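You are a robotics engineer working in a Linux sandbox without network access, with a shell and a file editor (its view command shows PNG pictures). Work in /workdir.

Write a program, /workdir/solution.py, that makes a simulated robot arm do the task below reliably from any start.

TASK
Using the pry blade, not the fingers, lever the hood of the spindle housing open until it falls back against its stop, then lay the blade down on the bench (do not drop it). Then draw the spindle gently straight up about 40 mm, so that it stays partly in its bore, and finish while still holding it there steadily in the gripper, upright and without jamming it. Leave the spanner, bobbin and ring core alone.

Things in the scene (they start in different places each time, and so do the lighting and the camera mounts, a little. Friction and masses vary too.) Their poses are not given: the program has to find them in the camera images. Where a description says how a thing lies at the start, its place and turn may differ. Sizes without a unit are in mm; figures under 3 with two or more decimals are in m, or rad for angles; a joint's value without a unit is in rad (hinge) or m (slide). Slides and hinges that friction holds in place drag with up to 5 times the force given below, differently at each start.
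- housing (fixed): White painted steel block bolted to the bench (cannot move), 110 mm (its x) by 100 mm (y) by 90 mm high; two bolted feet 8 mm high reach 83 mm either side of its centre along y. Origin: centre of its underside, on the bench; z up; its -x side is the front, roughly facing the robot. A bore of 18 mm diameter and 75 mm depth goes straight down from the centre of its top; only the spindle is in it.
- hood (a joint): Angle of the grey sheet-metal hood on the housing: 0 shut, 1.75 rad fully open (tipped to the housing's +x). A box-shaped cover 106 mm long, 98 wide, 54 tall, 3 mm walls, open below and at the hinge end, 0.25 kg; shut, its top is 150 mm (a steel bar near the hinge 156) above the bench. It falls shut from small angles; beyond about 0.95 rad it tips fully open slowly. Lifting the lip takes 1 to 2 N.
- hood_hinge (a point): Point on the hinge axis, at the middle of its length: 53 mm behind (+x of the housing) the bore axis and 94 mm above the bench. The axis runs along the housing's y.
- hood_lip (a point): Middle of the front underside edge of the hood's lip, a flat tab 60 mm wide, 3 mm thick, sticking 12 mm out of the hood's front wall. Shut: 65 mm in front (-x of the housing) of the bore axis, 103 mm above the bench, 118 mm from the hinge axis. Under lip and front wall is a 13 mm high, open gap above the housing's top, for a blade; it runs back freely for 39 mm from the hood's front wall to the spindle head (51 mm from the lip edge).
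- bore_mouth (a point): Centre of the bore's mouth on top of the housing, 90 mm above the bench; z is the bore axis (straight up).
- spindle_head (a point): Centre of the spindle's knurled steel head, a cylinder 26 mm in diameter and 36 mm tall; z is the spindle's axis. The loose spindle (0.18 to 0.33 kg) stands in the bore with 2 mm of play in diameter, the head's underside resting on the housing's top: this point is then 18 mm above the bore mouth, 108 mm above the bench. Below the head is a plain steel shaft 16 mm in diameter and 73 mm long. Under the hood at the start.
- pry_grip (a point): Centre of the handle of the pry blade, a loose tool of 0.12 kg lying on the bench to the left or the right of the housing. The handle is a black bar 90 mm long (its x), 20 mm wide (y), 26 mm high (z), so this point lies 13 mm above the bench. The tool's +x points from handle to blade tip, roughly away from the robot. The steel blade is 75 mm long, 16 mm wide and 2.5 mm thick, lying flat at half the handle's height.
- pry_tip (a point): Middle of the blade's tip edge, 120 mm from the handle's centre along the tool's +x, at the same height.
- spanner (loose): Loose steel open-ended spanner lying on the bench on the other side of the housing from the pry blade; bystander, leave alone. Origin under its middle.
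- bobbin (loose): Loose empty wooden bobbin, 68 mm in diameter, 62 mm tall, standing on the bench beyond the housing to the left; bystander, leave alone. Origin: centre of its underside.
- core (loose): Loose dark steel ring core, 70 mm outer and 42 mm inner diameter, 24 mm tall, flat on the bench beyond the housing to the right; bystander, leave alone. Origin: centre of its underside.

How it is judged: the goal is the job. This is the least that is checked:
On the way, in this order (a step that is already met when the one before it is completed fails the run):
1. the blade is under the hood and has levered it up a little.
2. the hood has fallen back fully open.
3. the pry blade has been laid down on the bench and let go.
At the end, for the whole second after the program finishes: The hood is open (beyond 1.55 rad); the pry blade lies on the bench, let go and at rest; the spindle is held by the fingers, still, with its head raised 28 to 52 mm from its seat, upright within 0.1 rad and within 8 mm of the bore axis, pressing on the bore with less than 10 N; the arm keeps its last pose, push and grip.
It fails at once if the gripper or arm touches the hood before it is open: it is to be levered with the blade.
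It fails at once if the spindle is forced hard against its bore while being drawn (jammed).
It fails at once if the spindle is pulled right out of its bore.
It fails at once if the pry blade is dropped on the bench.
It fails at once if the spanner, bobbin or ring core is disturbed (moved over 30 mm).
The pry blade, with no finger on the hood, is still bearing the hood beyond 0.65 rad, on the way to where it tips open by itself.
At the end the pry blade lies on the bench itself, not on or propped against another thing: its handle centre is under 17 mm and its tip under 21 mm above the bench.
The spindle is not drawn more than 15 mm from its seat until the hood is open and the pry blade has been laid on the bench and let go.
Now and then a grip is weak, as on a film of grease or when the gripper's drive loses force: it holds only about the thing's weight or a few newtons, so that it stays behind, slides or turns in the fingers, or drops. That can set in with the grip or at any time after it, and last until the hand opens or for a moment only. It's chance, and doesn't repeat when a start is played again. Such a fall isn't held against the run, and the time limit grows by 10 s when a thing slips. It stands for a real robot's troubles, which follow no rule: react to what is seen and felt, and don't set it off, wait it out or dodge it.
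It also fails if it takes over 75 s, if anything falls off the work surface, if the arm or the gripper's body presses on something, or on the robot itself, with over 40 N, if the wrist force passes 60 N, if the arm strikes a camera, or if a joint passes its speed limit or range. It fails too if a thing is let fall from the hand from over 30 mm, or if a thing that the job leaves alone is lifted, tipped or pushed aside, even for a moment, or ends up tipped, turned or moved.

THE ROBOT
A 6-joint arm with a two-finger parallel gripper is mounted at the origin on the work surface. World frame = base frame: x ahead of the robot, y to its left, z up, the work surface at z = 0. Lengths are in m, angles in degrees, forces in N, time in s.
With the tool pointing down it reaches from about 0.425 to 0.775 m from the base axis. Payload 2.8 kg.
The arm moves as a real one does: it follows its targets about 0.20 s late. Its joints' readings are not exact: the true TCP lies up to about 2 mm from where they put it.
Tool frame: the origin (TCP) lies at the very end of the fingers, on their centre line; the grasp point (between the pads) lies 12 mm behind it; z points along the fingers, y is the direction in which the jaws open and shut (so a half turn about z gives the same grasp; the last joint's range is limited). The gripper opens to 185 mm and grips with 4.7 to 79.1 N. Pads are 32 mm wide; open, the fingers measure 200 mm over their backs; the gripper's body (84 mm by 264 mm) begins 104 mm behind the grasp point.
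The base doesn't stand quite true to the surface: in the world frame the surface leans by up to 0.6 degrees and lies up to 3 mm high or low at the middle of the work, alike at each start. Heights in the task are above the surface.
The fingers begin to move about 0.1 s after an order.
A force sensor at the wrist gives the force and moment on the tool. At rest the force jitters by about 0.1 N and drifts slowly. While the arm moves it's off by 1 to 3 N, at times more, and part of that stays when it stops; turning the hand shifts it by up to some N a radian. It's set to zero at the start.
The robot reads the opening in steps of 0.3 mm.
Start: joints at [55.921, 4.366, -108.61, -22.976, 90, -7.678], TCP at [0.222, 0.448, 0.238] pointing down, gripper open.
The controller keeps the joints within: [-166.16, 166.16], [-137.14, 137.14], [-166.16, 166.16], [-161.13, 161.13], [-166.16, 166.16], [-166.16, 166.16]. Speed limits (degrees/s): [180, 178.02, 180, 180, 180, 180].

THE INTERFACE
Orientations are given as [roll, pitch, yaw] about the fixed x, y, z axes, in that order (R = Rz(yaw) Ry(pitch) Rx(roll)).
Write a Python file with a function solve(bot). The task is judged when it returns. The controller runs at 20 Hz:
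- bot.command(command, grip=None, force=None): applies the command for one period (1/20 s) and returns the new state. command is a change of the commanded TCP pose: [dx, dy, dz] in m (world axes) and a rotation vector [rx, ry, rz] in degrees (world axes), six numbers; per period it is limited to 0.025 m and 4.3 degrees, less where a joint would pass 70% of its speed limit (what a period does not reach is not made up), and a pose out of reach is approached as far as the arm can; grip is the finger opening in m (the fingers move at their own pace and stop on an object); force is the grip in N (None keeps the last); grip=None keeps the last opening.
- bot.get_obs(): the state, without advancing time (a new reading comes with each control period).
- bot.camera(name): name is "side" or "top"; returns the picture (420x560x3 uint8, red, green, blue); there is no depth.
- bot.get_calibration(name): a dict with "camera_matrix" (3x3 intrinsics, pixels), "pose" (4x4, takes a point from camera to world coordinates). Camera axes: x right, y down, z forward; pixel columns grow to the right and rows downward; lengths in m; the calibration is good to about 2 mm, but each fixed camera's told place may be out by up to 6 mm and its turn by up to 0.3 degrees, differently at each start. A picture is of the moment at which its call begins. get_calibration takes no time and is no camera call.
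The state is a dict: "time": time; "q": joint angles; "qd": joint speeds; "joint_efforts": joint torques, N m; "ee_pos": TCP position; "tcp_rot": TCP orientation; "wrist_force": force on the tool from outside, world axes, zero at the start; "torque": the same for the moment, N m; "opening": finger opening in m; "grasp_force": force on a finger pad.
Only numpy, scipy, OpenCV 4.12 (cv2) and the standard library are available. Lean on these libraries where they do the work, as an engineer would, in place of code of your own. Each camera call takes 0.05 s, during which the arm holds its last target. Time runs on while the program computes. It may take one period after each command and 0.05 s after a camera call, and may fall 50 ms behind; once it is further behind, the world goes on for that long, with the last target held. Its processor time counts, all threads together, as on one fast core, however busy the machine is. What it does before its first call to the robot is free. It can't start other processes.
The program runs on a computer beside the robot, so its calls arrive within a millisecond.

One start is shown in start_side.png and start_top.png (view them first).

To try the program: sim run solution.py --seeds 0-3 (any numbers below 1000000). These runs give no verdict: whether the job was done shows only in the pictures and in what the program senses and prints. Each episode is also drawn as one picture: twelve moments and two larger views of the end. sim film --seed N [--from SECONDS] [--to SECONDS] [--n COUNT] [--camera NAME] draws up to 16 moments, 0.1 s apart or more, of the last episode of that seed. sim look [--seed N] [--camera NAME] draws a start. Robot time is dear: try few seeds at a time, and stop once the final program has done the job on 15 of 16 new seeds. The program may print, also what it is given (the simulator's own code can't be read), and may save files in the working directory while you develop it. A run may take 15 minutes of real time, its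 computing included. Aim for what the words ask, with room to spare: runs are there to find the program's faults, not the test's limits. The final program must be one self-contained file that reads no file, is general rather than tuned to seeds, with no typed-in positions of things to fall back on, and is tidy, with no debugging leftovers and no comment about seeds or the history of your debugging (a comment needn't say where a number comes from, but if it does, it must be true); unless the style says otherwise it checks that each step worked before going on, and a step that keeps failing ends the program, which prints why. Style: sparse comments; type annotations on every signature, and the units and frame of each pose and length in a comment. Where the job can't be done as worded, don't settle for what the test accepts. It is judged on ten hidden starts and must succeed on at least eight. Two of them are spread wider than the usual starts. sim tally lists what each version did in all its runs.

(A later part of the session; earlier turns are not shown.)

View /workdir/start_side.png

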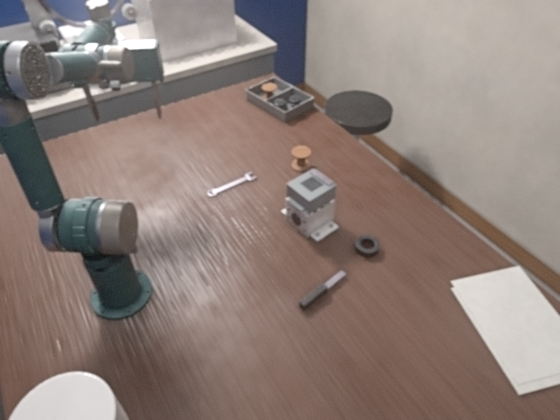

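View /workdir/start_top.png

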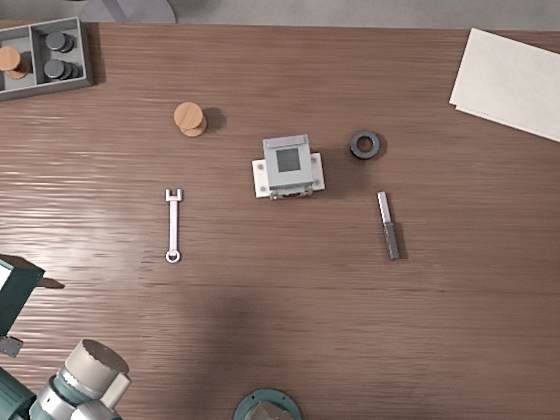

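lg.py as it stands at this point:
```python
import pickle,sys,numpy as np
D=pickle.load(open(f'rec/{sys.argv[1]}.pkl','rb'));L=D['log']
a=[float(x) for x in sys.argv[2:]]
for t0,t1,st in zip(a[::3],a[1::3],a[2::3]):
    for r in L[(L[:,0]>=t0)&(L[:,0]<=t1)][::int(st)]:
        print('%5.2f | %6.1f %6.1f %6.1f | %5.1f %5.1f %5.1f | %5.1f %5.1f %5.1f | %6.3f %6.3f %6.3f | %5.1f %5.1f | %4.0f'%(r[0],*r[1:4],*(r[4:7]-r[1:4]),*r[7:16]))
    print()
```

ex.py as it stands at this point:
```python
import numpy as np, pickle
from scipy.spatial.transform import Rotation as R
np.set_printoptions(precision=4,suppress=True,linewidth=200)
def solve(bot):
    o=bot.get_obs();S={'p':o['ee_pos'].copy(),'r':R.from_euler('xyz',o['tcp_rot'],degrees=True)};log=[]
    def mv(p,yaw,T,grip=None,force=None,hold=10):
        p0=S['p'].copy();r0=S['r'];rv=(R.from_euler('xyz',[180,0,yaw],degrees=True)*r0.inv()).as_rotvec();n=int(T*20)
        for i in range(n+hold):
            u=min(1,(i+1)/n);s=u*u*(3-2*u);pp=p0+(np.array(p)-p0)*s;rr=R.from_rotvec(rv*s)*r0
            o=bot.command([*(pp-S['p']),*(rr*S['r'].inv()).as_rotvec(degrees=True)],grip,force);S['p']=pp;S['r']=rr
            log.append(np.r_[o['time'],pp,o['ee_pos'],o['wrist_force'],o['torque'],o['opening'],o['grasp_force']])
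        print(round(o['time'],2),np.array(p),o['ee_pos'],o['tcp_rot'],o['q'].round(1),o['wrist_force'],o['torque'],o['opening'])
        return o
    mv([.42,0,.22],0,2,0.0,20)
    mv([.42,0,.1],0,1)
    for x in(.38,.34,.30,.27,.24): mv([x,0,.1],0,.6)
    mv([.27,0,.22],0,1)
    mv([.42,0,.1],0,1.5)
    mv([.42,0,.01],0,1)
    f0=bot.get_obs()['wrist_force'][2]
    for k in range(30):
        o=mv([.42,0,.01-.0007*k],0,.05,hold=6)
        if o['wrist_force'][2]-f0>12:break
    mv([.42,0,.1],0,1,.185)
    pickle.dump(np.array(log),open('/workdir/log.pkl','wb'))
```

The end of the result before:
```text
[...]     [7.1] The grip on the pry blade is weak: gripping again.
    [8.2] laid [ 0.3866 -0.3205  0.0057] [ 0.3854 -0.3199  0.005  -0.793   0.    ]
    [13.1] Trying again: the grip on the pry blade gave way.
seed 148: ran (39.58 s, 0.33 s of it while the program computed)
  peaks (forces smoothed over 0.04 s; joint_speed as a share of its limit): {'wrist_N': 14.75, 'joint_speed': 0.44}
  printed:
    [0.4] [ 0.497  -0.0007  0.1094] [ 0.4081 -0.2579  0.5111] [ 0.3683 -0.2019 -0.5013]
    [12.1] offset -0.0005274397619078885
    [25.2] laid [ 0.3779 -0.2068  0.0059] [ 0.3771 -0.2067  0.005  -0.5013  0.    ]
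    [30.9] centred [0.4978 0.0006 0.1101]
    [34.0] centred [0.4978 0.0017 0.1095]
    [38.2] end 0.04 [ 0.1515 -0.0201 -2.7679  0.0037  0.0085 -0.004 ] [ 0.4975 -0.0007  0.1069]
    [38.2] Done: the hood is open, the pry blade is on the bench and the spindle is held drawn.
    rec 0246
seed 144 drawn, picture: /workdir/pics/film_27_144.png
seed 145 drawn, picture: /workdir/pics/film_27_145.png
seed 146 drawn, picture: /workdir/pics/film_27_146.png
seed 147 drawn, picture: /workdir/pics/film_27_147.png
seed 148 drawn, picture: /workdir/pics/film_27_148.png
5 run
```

```bash
cd /workdir; ls -t rec; sim film --seed 147 --from 10 --to 15.9 --n 12; python3 lg.py 4470 45 47.6 1; python3 lg.py 3254 23.5 26.3 2
```

```text
0246.pkl
4470.pkl
6279.pkl
3254.pkl
3464.pkl
5883.pkl
0981.pkl
0219.pkl
6392.pkl
picture: /workdir/pics/part_0_147.png
45.03 |  510.5  -45.3  109.0 |   0.4   0.3   0.8 |   0.3  -0.0  -0.1 | -0.003  0.003 -0.005 |  41.5   0.0 |   57
45.08 |  510.5  -45.3  109.0 |   0.4   0.3   0.8 |   0.3  -0.2  -0.2 | -0.012 -0.004 -0.023 |  38.7   0.0 |   57
45.13 |  510.5  -45.3  109.0 |   0.4   0.3   0.8 |   0.3  -0.0  -0.1 | -0.006  0.001  0.004 |  36.2   0.0 |   57
45.18 |  510.5  -45.3  109.0 |   0.2   0.4   0.6 |   0.2  -0.2  -0.2 | -0.009  0.010 -0.007 |  33.7   0.0 |   57
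45.23 |  510.5  -45.3  109.0 |   0.2   0.4   0.6 |   1.2  -1.1   0.5 | -0.233 -0.238 -0.005 |  31.2   0.6 |   57
45.28 |  510.6  -45.3  109.0 |   0.3   0.2   0.8 |   4.0  -3.7   5.4 | -0.916 -0.965 -0.005 |  29.0   2.5 |   57
45.33 |  510.7  -45.4  109.0 |   0.4  -0.1   1.0 |   8.6  -7.4  10.2 | -1.857 -2.191 -0.040 |  26.5   5.6 |   57
45.38 |  511.1  -45.7  109.0 |   0.1  -0.1   1.1 |   6.9  -5.1   6.4 | -1.321 -1.747 -0.032 |  25.9   6.1 |   57
45.43 |  511.3  -45.9  109.0 |  -0.2   0.1   1.1 |   6.2  -4.8   6.7 | -1.191 -1.620 -0.023 |  25.9   6.1 |   57
45.48 |  511.6  -46.1  109.0 |  -0.4   0.2   1.1 |   6.1  -4.3   6.4 | -1.113 -1.573 -0.037 |  25.9   6.1 |   57
45.53 |  511.8  -46.3  109.0 |  -0.7   0.3   1.1 |   5.6  -3.7   5.4 | -0.966 -1.387 -0.033 |  25.9   6.1 |   57
45.58 |  512.0  -46.4  109.0 |  -0.8   0.4   1.1 |   4.3  -2.7   3.0 | -0.750 -1.045 -0.024 |  25.9   6.0 |   57
45.63 |  512.2  -46.5  109.0 |  -0.9   0.5   1.1 |   3.4  -2.5   3.6 | -0.651 -0.872 -0.029 |  25.9   6.0 |   57
45.68 |  512.3  -46.6  109.0 |  -0.9   0.5   1.0 |   2.2  -2.0   5.6 | -0.488 -0.506 -0.014 |  25.9   6.0 |   57
45.73 |  512.4  -46.7  109.0 |  -0.8   0.6   1.0 |   1.3  -1.6   5.6 | -0.362 -0.186 -0.014 |  25.9   6.0 |   57
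45.78 |  512.4  -46.8  109.0 |  -0.7   0.6   0.9 |   0.6  -1.8   6.2 | -0.372 -0.017  0.003 |  25.9   6.0 |   57
45.83 |  512.4  -46.8  109.0 |  -0.6   0.6   0.8 |   0.2  -1.9   6.8 | -0.399  0.093  0.004 |  25.9   6.0 |   57
45.88 |  512.4  -46.9  109.0 |  -0.5   0.7   0.8 |  -0.2  -1.9   6.8 | -0.425  0.152 -0.003 |  25.9   6.0 |   57
45.93 |  512.4  -47.0  109.0 |  -0.4   0.7   0.8 |  -0.3  -1.5   7.0 | -0.380  0.223 -0.001 |  25.9   6.0 |   57
45.98 |  512.4  -47.0  109.0 |  -0.4   0.7   0.7 |  -0.3  -1.2   6.9 | -0.226  0.184  0.009 |  25.9   6.0 |   57
46.03 |  512.3  -47.0  109.0 |  -0.4   0.7   0.7 |   0.1  -0.7   6.5 | -0.131  0.099 -0.010 |  25.9   6.0 |   57
46.08 |  512.3  -47.1  109.0 |  -0.4   0.7   0.7 |   0.2  -0.4   6.5 | -0.051  0.102  0.005 |  25.9   6.0 |   57
46.13 |  512.3  -47.1  109.0 |  -0.3   0.7   0.7 |  -0.6  -0.1   8.0 |  0.058  0.288  0.002 |  25.3  35.0 |   57
46.18 |  512.2  -47.1  109.0 |  -0.3   0.7   0.7 |  -0.6   0.0   8.1 |  0.091  0.298 -0.006 |  25.3  35.0 |   57
46.23 |  512.2  -47.0  109.0 |  -0.2   0.7   0.7 |  -0.6   0.1   8.0 |  0.121  0.300 -0.014 |  25.3  35.0 |   57
46.28 |  512.2  -47.0  109.0 |  -0.2   0.6   0.7 |  -0.6   0.3   8.1 |  0.124  0.288 -0.008 |  25.3  35.0 |   57
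46.33 |  512.1  -47.0  109.0 |  -0.1   0.6   0.7 |  -0.5   0.2   8.1 |  0.124  0.294 -0.001 |  25.3  35.0 |   57
46.38 |  512.1  -47.0  109.0 |  -0.1   0.6   0.7 |  -0.7   0.1   8.0 |  0.123  0.303 -0.008 |  25.3  35.0 |   57
46.48 |  512.0  -47.0  109.0 |  -0.1   0.6   0.7 |  -0.6   0.3   8.0 |  0.117  0.295 -0.002 |  25.3  35.0 |   57
46.53 |  512.0  -47.0  109.2 |  -0.0   0.5   0.5 |  -0.6   0.1   8.1 |  0.123  0.291 -0.007 |  25.3  35.0 |   57
46.58 |  511.9  -46.9  109.4 |   0.0   0.5   0.3 |  -0.6  -0.0   7.9 |  0.125  0.279 -0.022 |  25.3  35.0 |   57
46.63 |  511.9  -46.9  109.6 |   0.1   0.5   0.1 |  -0.6   0.3   8.0 |  0.119  0.280 -0.004 |  25.3  35.0 |   57
46.68 |  511.8  -46.9  110.0 |   0.1   0.5  -0.3 |  -0.5   0.1   8.1 |  0.126  0.293 -0.011 |  25.3  35.0 |   57
46.73 |  511.8  -46.9  110.4 |   0.1   0.5  -0.7 |   0.7  -0.3   9.5 | -0.009 -0.053 -0.010 |  25.3  35.0 |   57
46.78 |  511.8  -46.9  111.0 |   0.1   0.4  -1.3 |   1.3  -0.5  10.2 | -0.071 -0.196 -0.009 |  25.3  35.0 |   57
46.83 |  511.8  -46.9  111.5 |   0.1   0.5  -1.8 |   1.7  -0.7   9.9 | -0.116 -0.314 -0.007 |  25.3  35.0 |   57
46.88 |  511.9  -46.9  112.2 |   0.0   0.5  -2.5 |   2.4  -1.0   9.9 | -0.176 -0.480 -0.021 |  25.3  35.0 |   57
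46.93 |  511.9  -46.9  112.9 |  -0.1   0.5  -3.2 |   4.4  -1.9   6.0 | -0.422 -1.017 -0.021 |  25.3  35.0 |   57
46.98 |  512.1  -47.0  113.7 |  -0.5   0.6  -3.9 |   6.6  -3.1   1.1 | -0.871 -1.717 -0.027 |  25.3  35.0 |   57
47.03 |  512.4  -47.1  114.6 |  -1.1   0.6  -4.7 |   8.9  -4.6  -3.5 | -1.259 -2.423 -0.019 |  25.3  35.1 |   57
47.08 |  512.7  -47.3  115.5 |  -1.6   0.6  -5.3 |  10.1  -5.3  -5.3 | -1.412 -2.777 -0.003 |  25.3  35.1 |   57
47.13 |  513.2  -47.5  114.5 |  -2.5   0.9  -4.1 |   4.8  -3.6  -2.5 | -0.842 -1.317  0.001 |  25.9   8.1 |   57
47.18 |  513.4  -47.7  113.5 |  -2.8   1.1  -2.8 |   5.8  -3.0  -4.3 | -0.768 -1.507 -0.004 |  25.9   8.0 |   57
47.23 |  513.6  -47.8  112.5 |  -3.0   1.2  -1.6 |   4.0  -2.2  -4.0 | -0.616 -1.028 -0.006 |  25.9   8.0 |   57
47.28 |  513.8  -47.9  111.5 |  -3.0   1.3  -0.5 |   2.5  -1.5  -3.6 | -0.411 -0.667 -0.004 |  25.9   8.0 |   57
47.33 |  513.9  -47.9  110.5 |  -3.0   1.3   0.6 |   1.7  -0.9  -3.2 | -0.258 -0.415 -0.010 |  25.9   8.0 |   57
47.38 |  513.9  -48.0  109.5 |  -3.0   1.4   1.6 |   1.1  -0.6  -3.0 | -0.196 -0.269  0.002 |  25.9   8.0 |   57
47.43 |  514.0  -48.0  108.5 |  -2.9   1.4   2.5 |  -0.3   0.0  -2.8 | -0.032  0.035 -0.003 |  25.9   7.9 |   57
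47.48 |  514.0  -48.0  108.5 |  -2.2   1.3   2.3 |  -0.1   0.2  -3.1 |  0.091  0.187  0.008 |  25.6   9.9 |   57
47.53 |  514.0  -48.0  108.5 |  -1.5   1.2   1.9 |  -1.1   0.5  -2.9 |  0.245  0.527  0.006 |  25.6   9.9 |   57
47.58 |  514.0  -48.0  108.5 |  -0.6   1.0   1.8 |   0.2  -0.3  -0.5 | -0.015 -0.038 -0.005 |  29.6   0.0 |   57

23.52 |  426.4  -55.9   88.5 |  -2.4   3.4   5.5 |  -1.0   2.0  -2.6 | -0.054 -0.054  0.118 |  19.7  60.0 |   -7
23.62 |  426.4  -55.9   88.5 |  -0.2   1.5   3.2 |  -1.3   2.7  -1.2 | -0.052 -0.034  0.123 |  19.7  60.0 |   -7
23.73 |  426.4  -55.9   88.5 |   0.8   0.8   2.9 |  -1.1   2.6  -0.8 | -0.023 -0.034  0.139 |  19.7  60.0 |   -7
23.82 |  426.4  -55.9   88.5 |   0.9   0.5   2.5 |  -1.1   2.7  -0.8 | -0.024 -0.014  0.125 |  19.7  60.0 |   -7
23.93 |  426.4  -55.9   87.7 |   0.7   0.4   2.7 |  -1.1   2.6  -1.0 | -0.028 -0.010  0.118 |  20.0   8.0 |   -7
24.02 |  426.4  -55.9   81.4 |   0.8   0.3   8.4 |  -1.3   2.3  -0.5 | -0.009 -0.013  0.129 |  20.0   8.0 |   -7
24.12 |  426.4  -55.9   70.7 |   1.4   0.0  16.5 |  -1.1   2.0   0.2 | -0.028 -0.019  0.123 |  20.0   8.0 |   -7
24.23 |  426.4  -55.9   58.7 |   1.4  -0.0  21.4 |  -1.6   2.1  -0.6 | -0.015 -0.006  0.124 |  20.0   8.0 |   -7
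24.32 |  426.4  -55.9   46.8 |   1.1   0.0  23.2 |  -1.3   2.5  -0.0 | -0.019 -0.010  0.123 |  20.0   8.0 |   -7
24.43 |  426.4  -55.9   34.8 |   0.9   0.1  23.6 |  -2.0   2.2  -0.7 | -0.013 -0.020  0.120 |  20.0   8.0 |   -7
24.52 |  426.4  -55.9   24.1 |   0.7   0.1  22.4 |  -1.4   2.6  -0.8 | -0.018 -0.026  0.118 |  20.0   8.0 |   -7
24.62 |  426.4  -55.9   17.8 |   0.4   0.2  17.1 |  -1.8   2.6  -1.1 | -0.016 -0.027  0.122 |  20.0   8.0 |   -7
24.73 |  426.4  -55.9   17.0 |  -0.3   0.4   8.2 |  -1.1   2.4  -1.7 | -0.022 -0.032  0.124 |  20.0   8.0 |   -7
24.82 |  426.4  -55.9   17.0 |  -0.8   0.5   2.7 |  -1.7   2.4  -1.7 | -0.011 -0.017  0.126 |  20.0   8.0 |   -7
24.93 |  426.4  -55.9   16.9 |  -0.1   0.4   1.6 |  -1.1   2.4  -1.2 | -0.023 -0.026  0.127 |  20.0   8.0 |   -7
25.02 |  426.4  -55.9   16.4 |   0.5   0.3   2.2 |  -1.0   2.4  -0.7 | -0.026 -0.030  0.132 |  20.0   8.0 |   -7
25.12 |  426.4  -55.9   15.5 |   0.7   0.2   2.8 |  -1.1   2.5  -0.9 | -0.016 -0.020  0.130 |  20.0   8.0 |   -7
25.23 |  426.4  -55.9   14.6 |   0.6   0.3   3.0 |  -1.4   2.4  -0.9 | -0.020 -0.030  0.124 |  20.0   8.0 |   -7
25.32 |  426.4  -55.9   13.6 |   0.5   0.3   2.9 |  -1.2   2.5  -1.0 | -0.030 -0.026  0.115 |  20.0   8.0 |   -7
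25.43 |  426.4  -55.9   12.7 |   0.3   0.3   2.7 |  -1.5   2.4  -0.7 | -0.028 -0.010  0.121 |  20.0   8.0 |   -7
25.52 |  426.4  -55.9   11.7 |   0.6   0.3   2.9 |  -1.0   2.3   1.6 | -0.040 -0.007  0.128 |  20.0   8.0 |   -7
25.62 |  426.4  -55.9   10.7 |   0.7   0.3   2.9 |  -0.6   2.5   1.6 | -0.042 -0.026  0.129 |  20.0   8.0 |   -7
25.73 |  426.4  -55.9    9.8 |   0.5   0.4   2.8 |  -0.8   2.4   1.7 | -0.027 -0.031  0.129 |  20.0   8.0 |   -7
25.82 |  426.4  -55.9    8.8 |   0.7   0.3   3.0 |  -3.7   3.1  11.3 |  0.161  0.676  0.123 |  20.0   8.0 |   -7
25.93 |  427.0  -55.6   11.8 |   0.6  -0.2  -0.1 |  -3.2   3.0  13.8 |  0.105  0.428  0.116 |  20.0   8.0 |   -7
26.02 |  427.0  -55.6   11.8 |   0.1  -0.0  -0.5 |  -0.9   2.3   0.8 | -0.043 -0.083  0.138 |  22.8   0.0 |   -7
26.12 |  427.0  -55.6   11.8 |  -1.1   0.4  -1.4 |  -1.4   2.5   0.2 | -0.005 -0.006  0.131 |  31.8   0.0 |   -7
26.23 |  427.0  -55.6   11.8 |  -1.4   0.4  -1.0 |  -1.3   2.4   0.2 | -0.014 -0.012  0.132 |  41.8   0.0 |   -7
```

View /workdir/pics/part_0_147.png

View /workdir/pics/film_27_147.png

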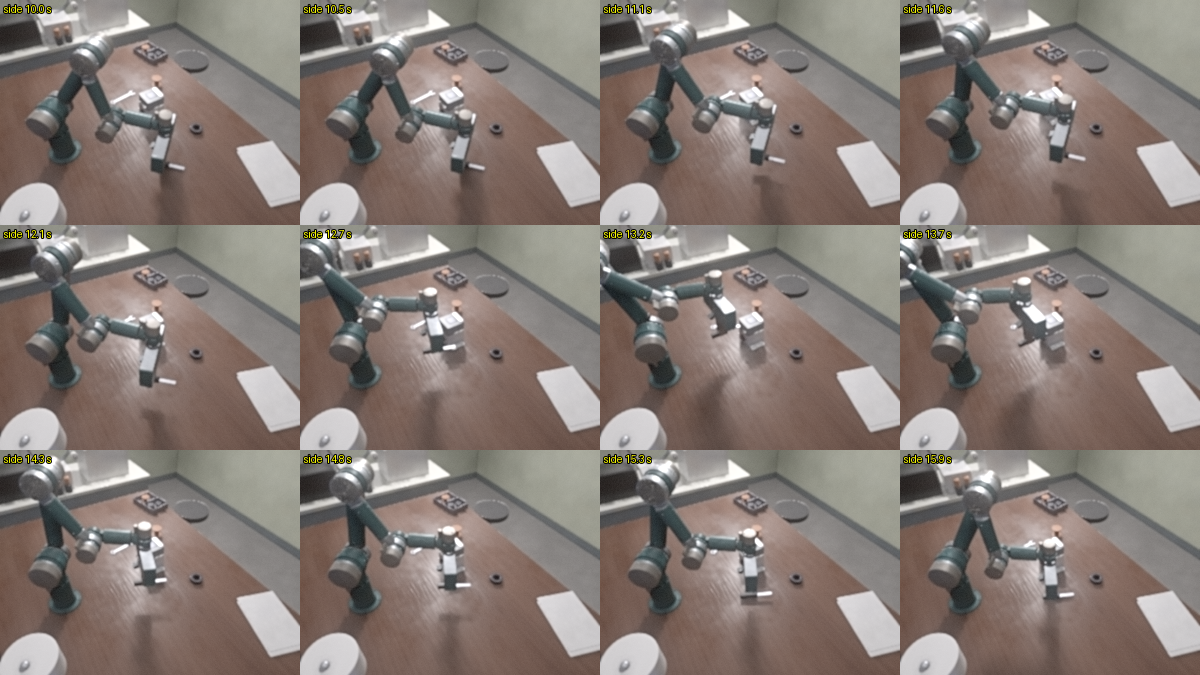

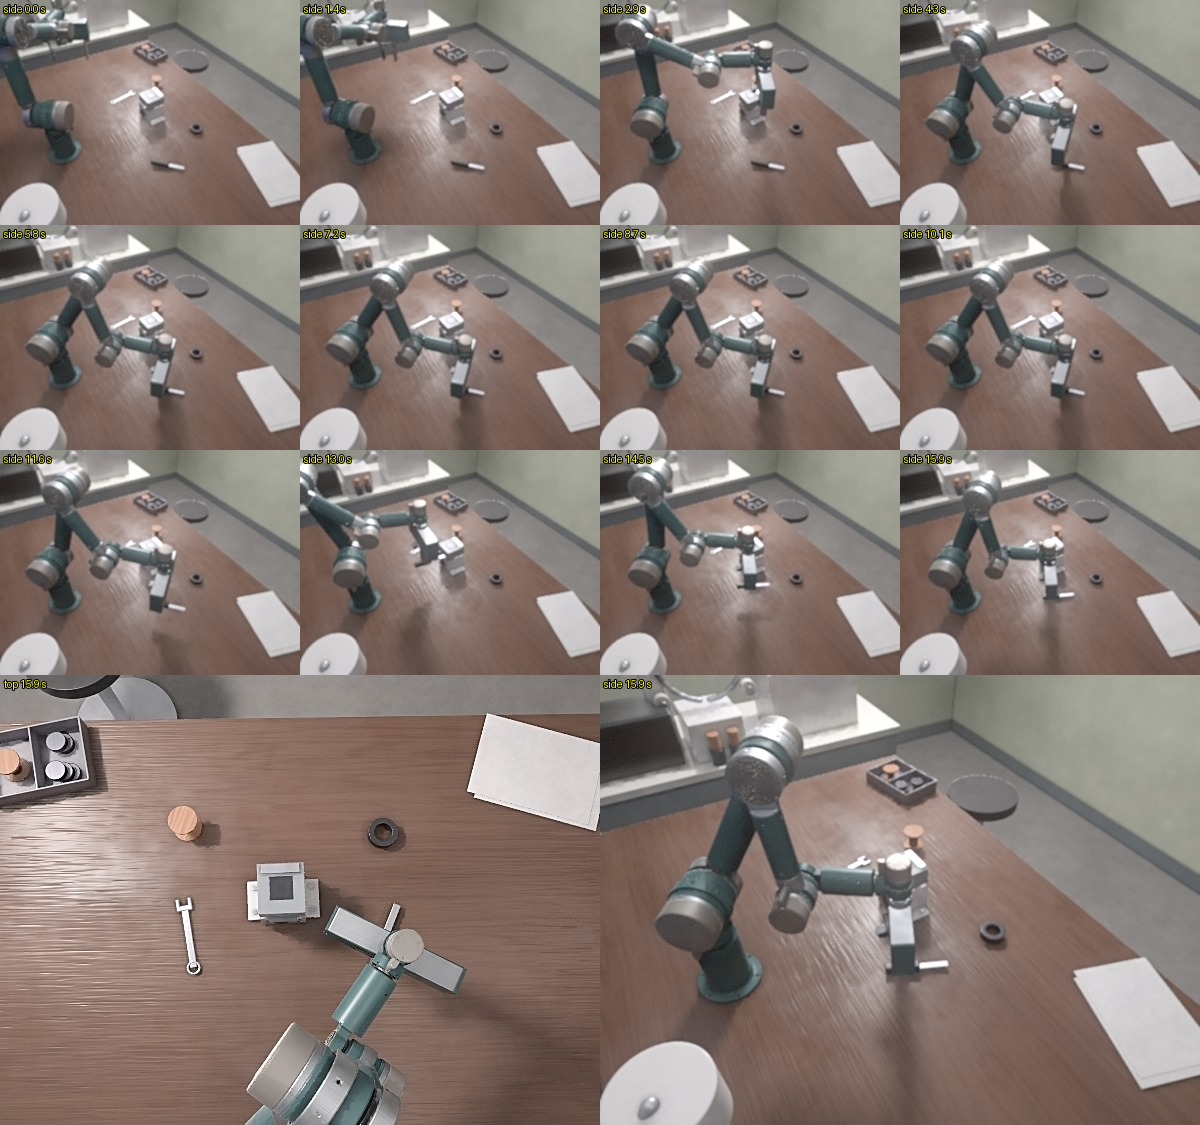

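```bash
cd /workdir; cat solution.py > ex.py; cat >> ex.py <<'E'
def solve(bot):
    np.set_printoptions(precision=4,suppress=True,linewidth=200)
    a=Arm(bot);a.opening=0
    a.sweep(np.array([.36,0.12,.2,.3,0]));a.move_to_height(.02)
    for v,back in((.005,0),(.008,0),(.008,1),(.012,1),(.012,2),(.016,2)):
        a.move_to_height(.008,.04);a.settle();pk=0
        while a.wrench[0,2]<3: a.step(a.target-[0,0,v*.05,0,0])
        p=a.position.copy();a.step(np.r_[p+back*(p-a.target[:3])*[0,0,1],a.target[3:]])
        for i in range(8): pk=max(pk,a.wrench[0,2]);a.step(a.target)
        print(v,back,p,pk,a.position)
    a.move_to_height(.008,.04);a.settle()
    for r in(.35,.33,.31,.29,.27):
        ok=a.move(np.array([r*.95,r*.31,.008,.3,0]),.03,lambda:a.touching(8));print(r,ok,a.position,a.state['q'],a.wrench[0])
        if not ok:break
E
sim run ex.py --seeds 146
```

```text
seed 146: ran (24.0 s)
  peaks (forces smoothed over 0.04 s; joint_speed as a share of its limit): {'wrist_N': 48.26, 'joint_speed': 0.57}
  printed:
    0.005 0 [ 0.3603  0.1204 -0.001 ] 15.891724494063324 [ 0.3598  0.1203 -0.0009]
    0.008 0 [ 0.3608  0.1208 -0.001 ] 29.744592850143327 [ 0.3598  0.1208 -0.001 ]
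    0.008 1 [ 0.3612  0.1214 -0.001 ] 27.202963761281527 [0.3597 0.1211 0.0013]
    0.012 1 [ 0.3621  0.1219 -0.001 ] 39.6479145135254 [0.3611 0.1221 0.0023]
    0.012 2 [ 0.363   0.1225 -0.0011] 39.48479579512926 [0.3623 0.1229 0.006 ]
    0.016 2 [ 0.3645  0.1232 -0.0011] 49.31842190612252 [0.3639 0.1235 0.0077]
    0.35 True [0.3331 0.1091 0.0085] [   7.1514   38.3577 -161.5042 -109.8992   89.9923  -10.0284] [-0.1862  0.0843  0.0034]
    0.33 True [0.3159 0.1034 0.0089] [   6.5407   42.2145 -166.0024 -118.2122   89.9906  -10.6447] [-0.0834  0.2253  0.205 ]
    0.31 True [0.311  0.1019 0.013 ] [   6.4574   39.0608 -166.1017 -114.5181   89.8955  -10.7339] [0.0267 0.1838 0.3573]
    0.29 True [0.3053 0.1    0.0174] [   6.3546   35.3495 -166.1059 -110.0545   89.7435  -10.8334] [-0.1351 -0.1669  0.3676]
    0.27 True [0.2989 0.0979 0.0226] [   6.2168   31.1852 -166.1067 -105.1549   89.6259  -10.9676] [0.0252 0.094  0.2344]
seed 146 drawn, picture: /workdir/pics/film_28_146.png
1 run
```

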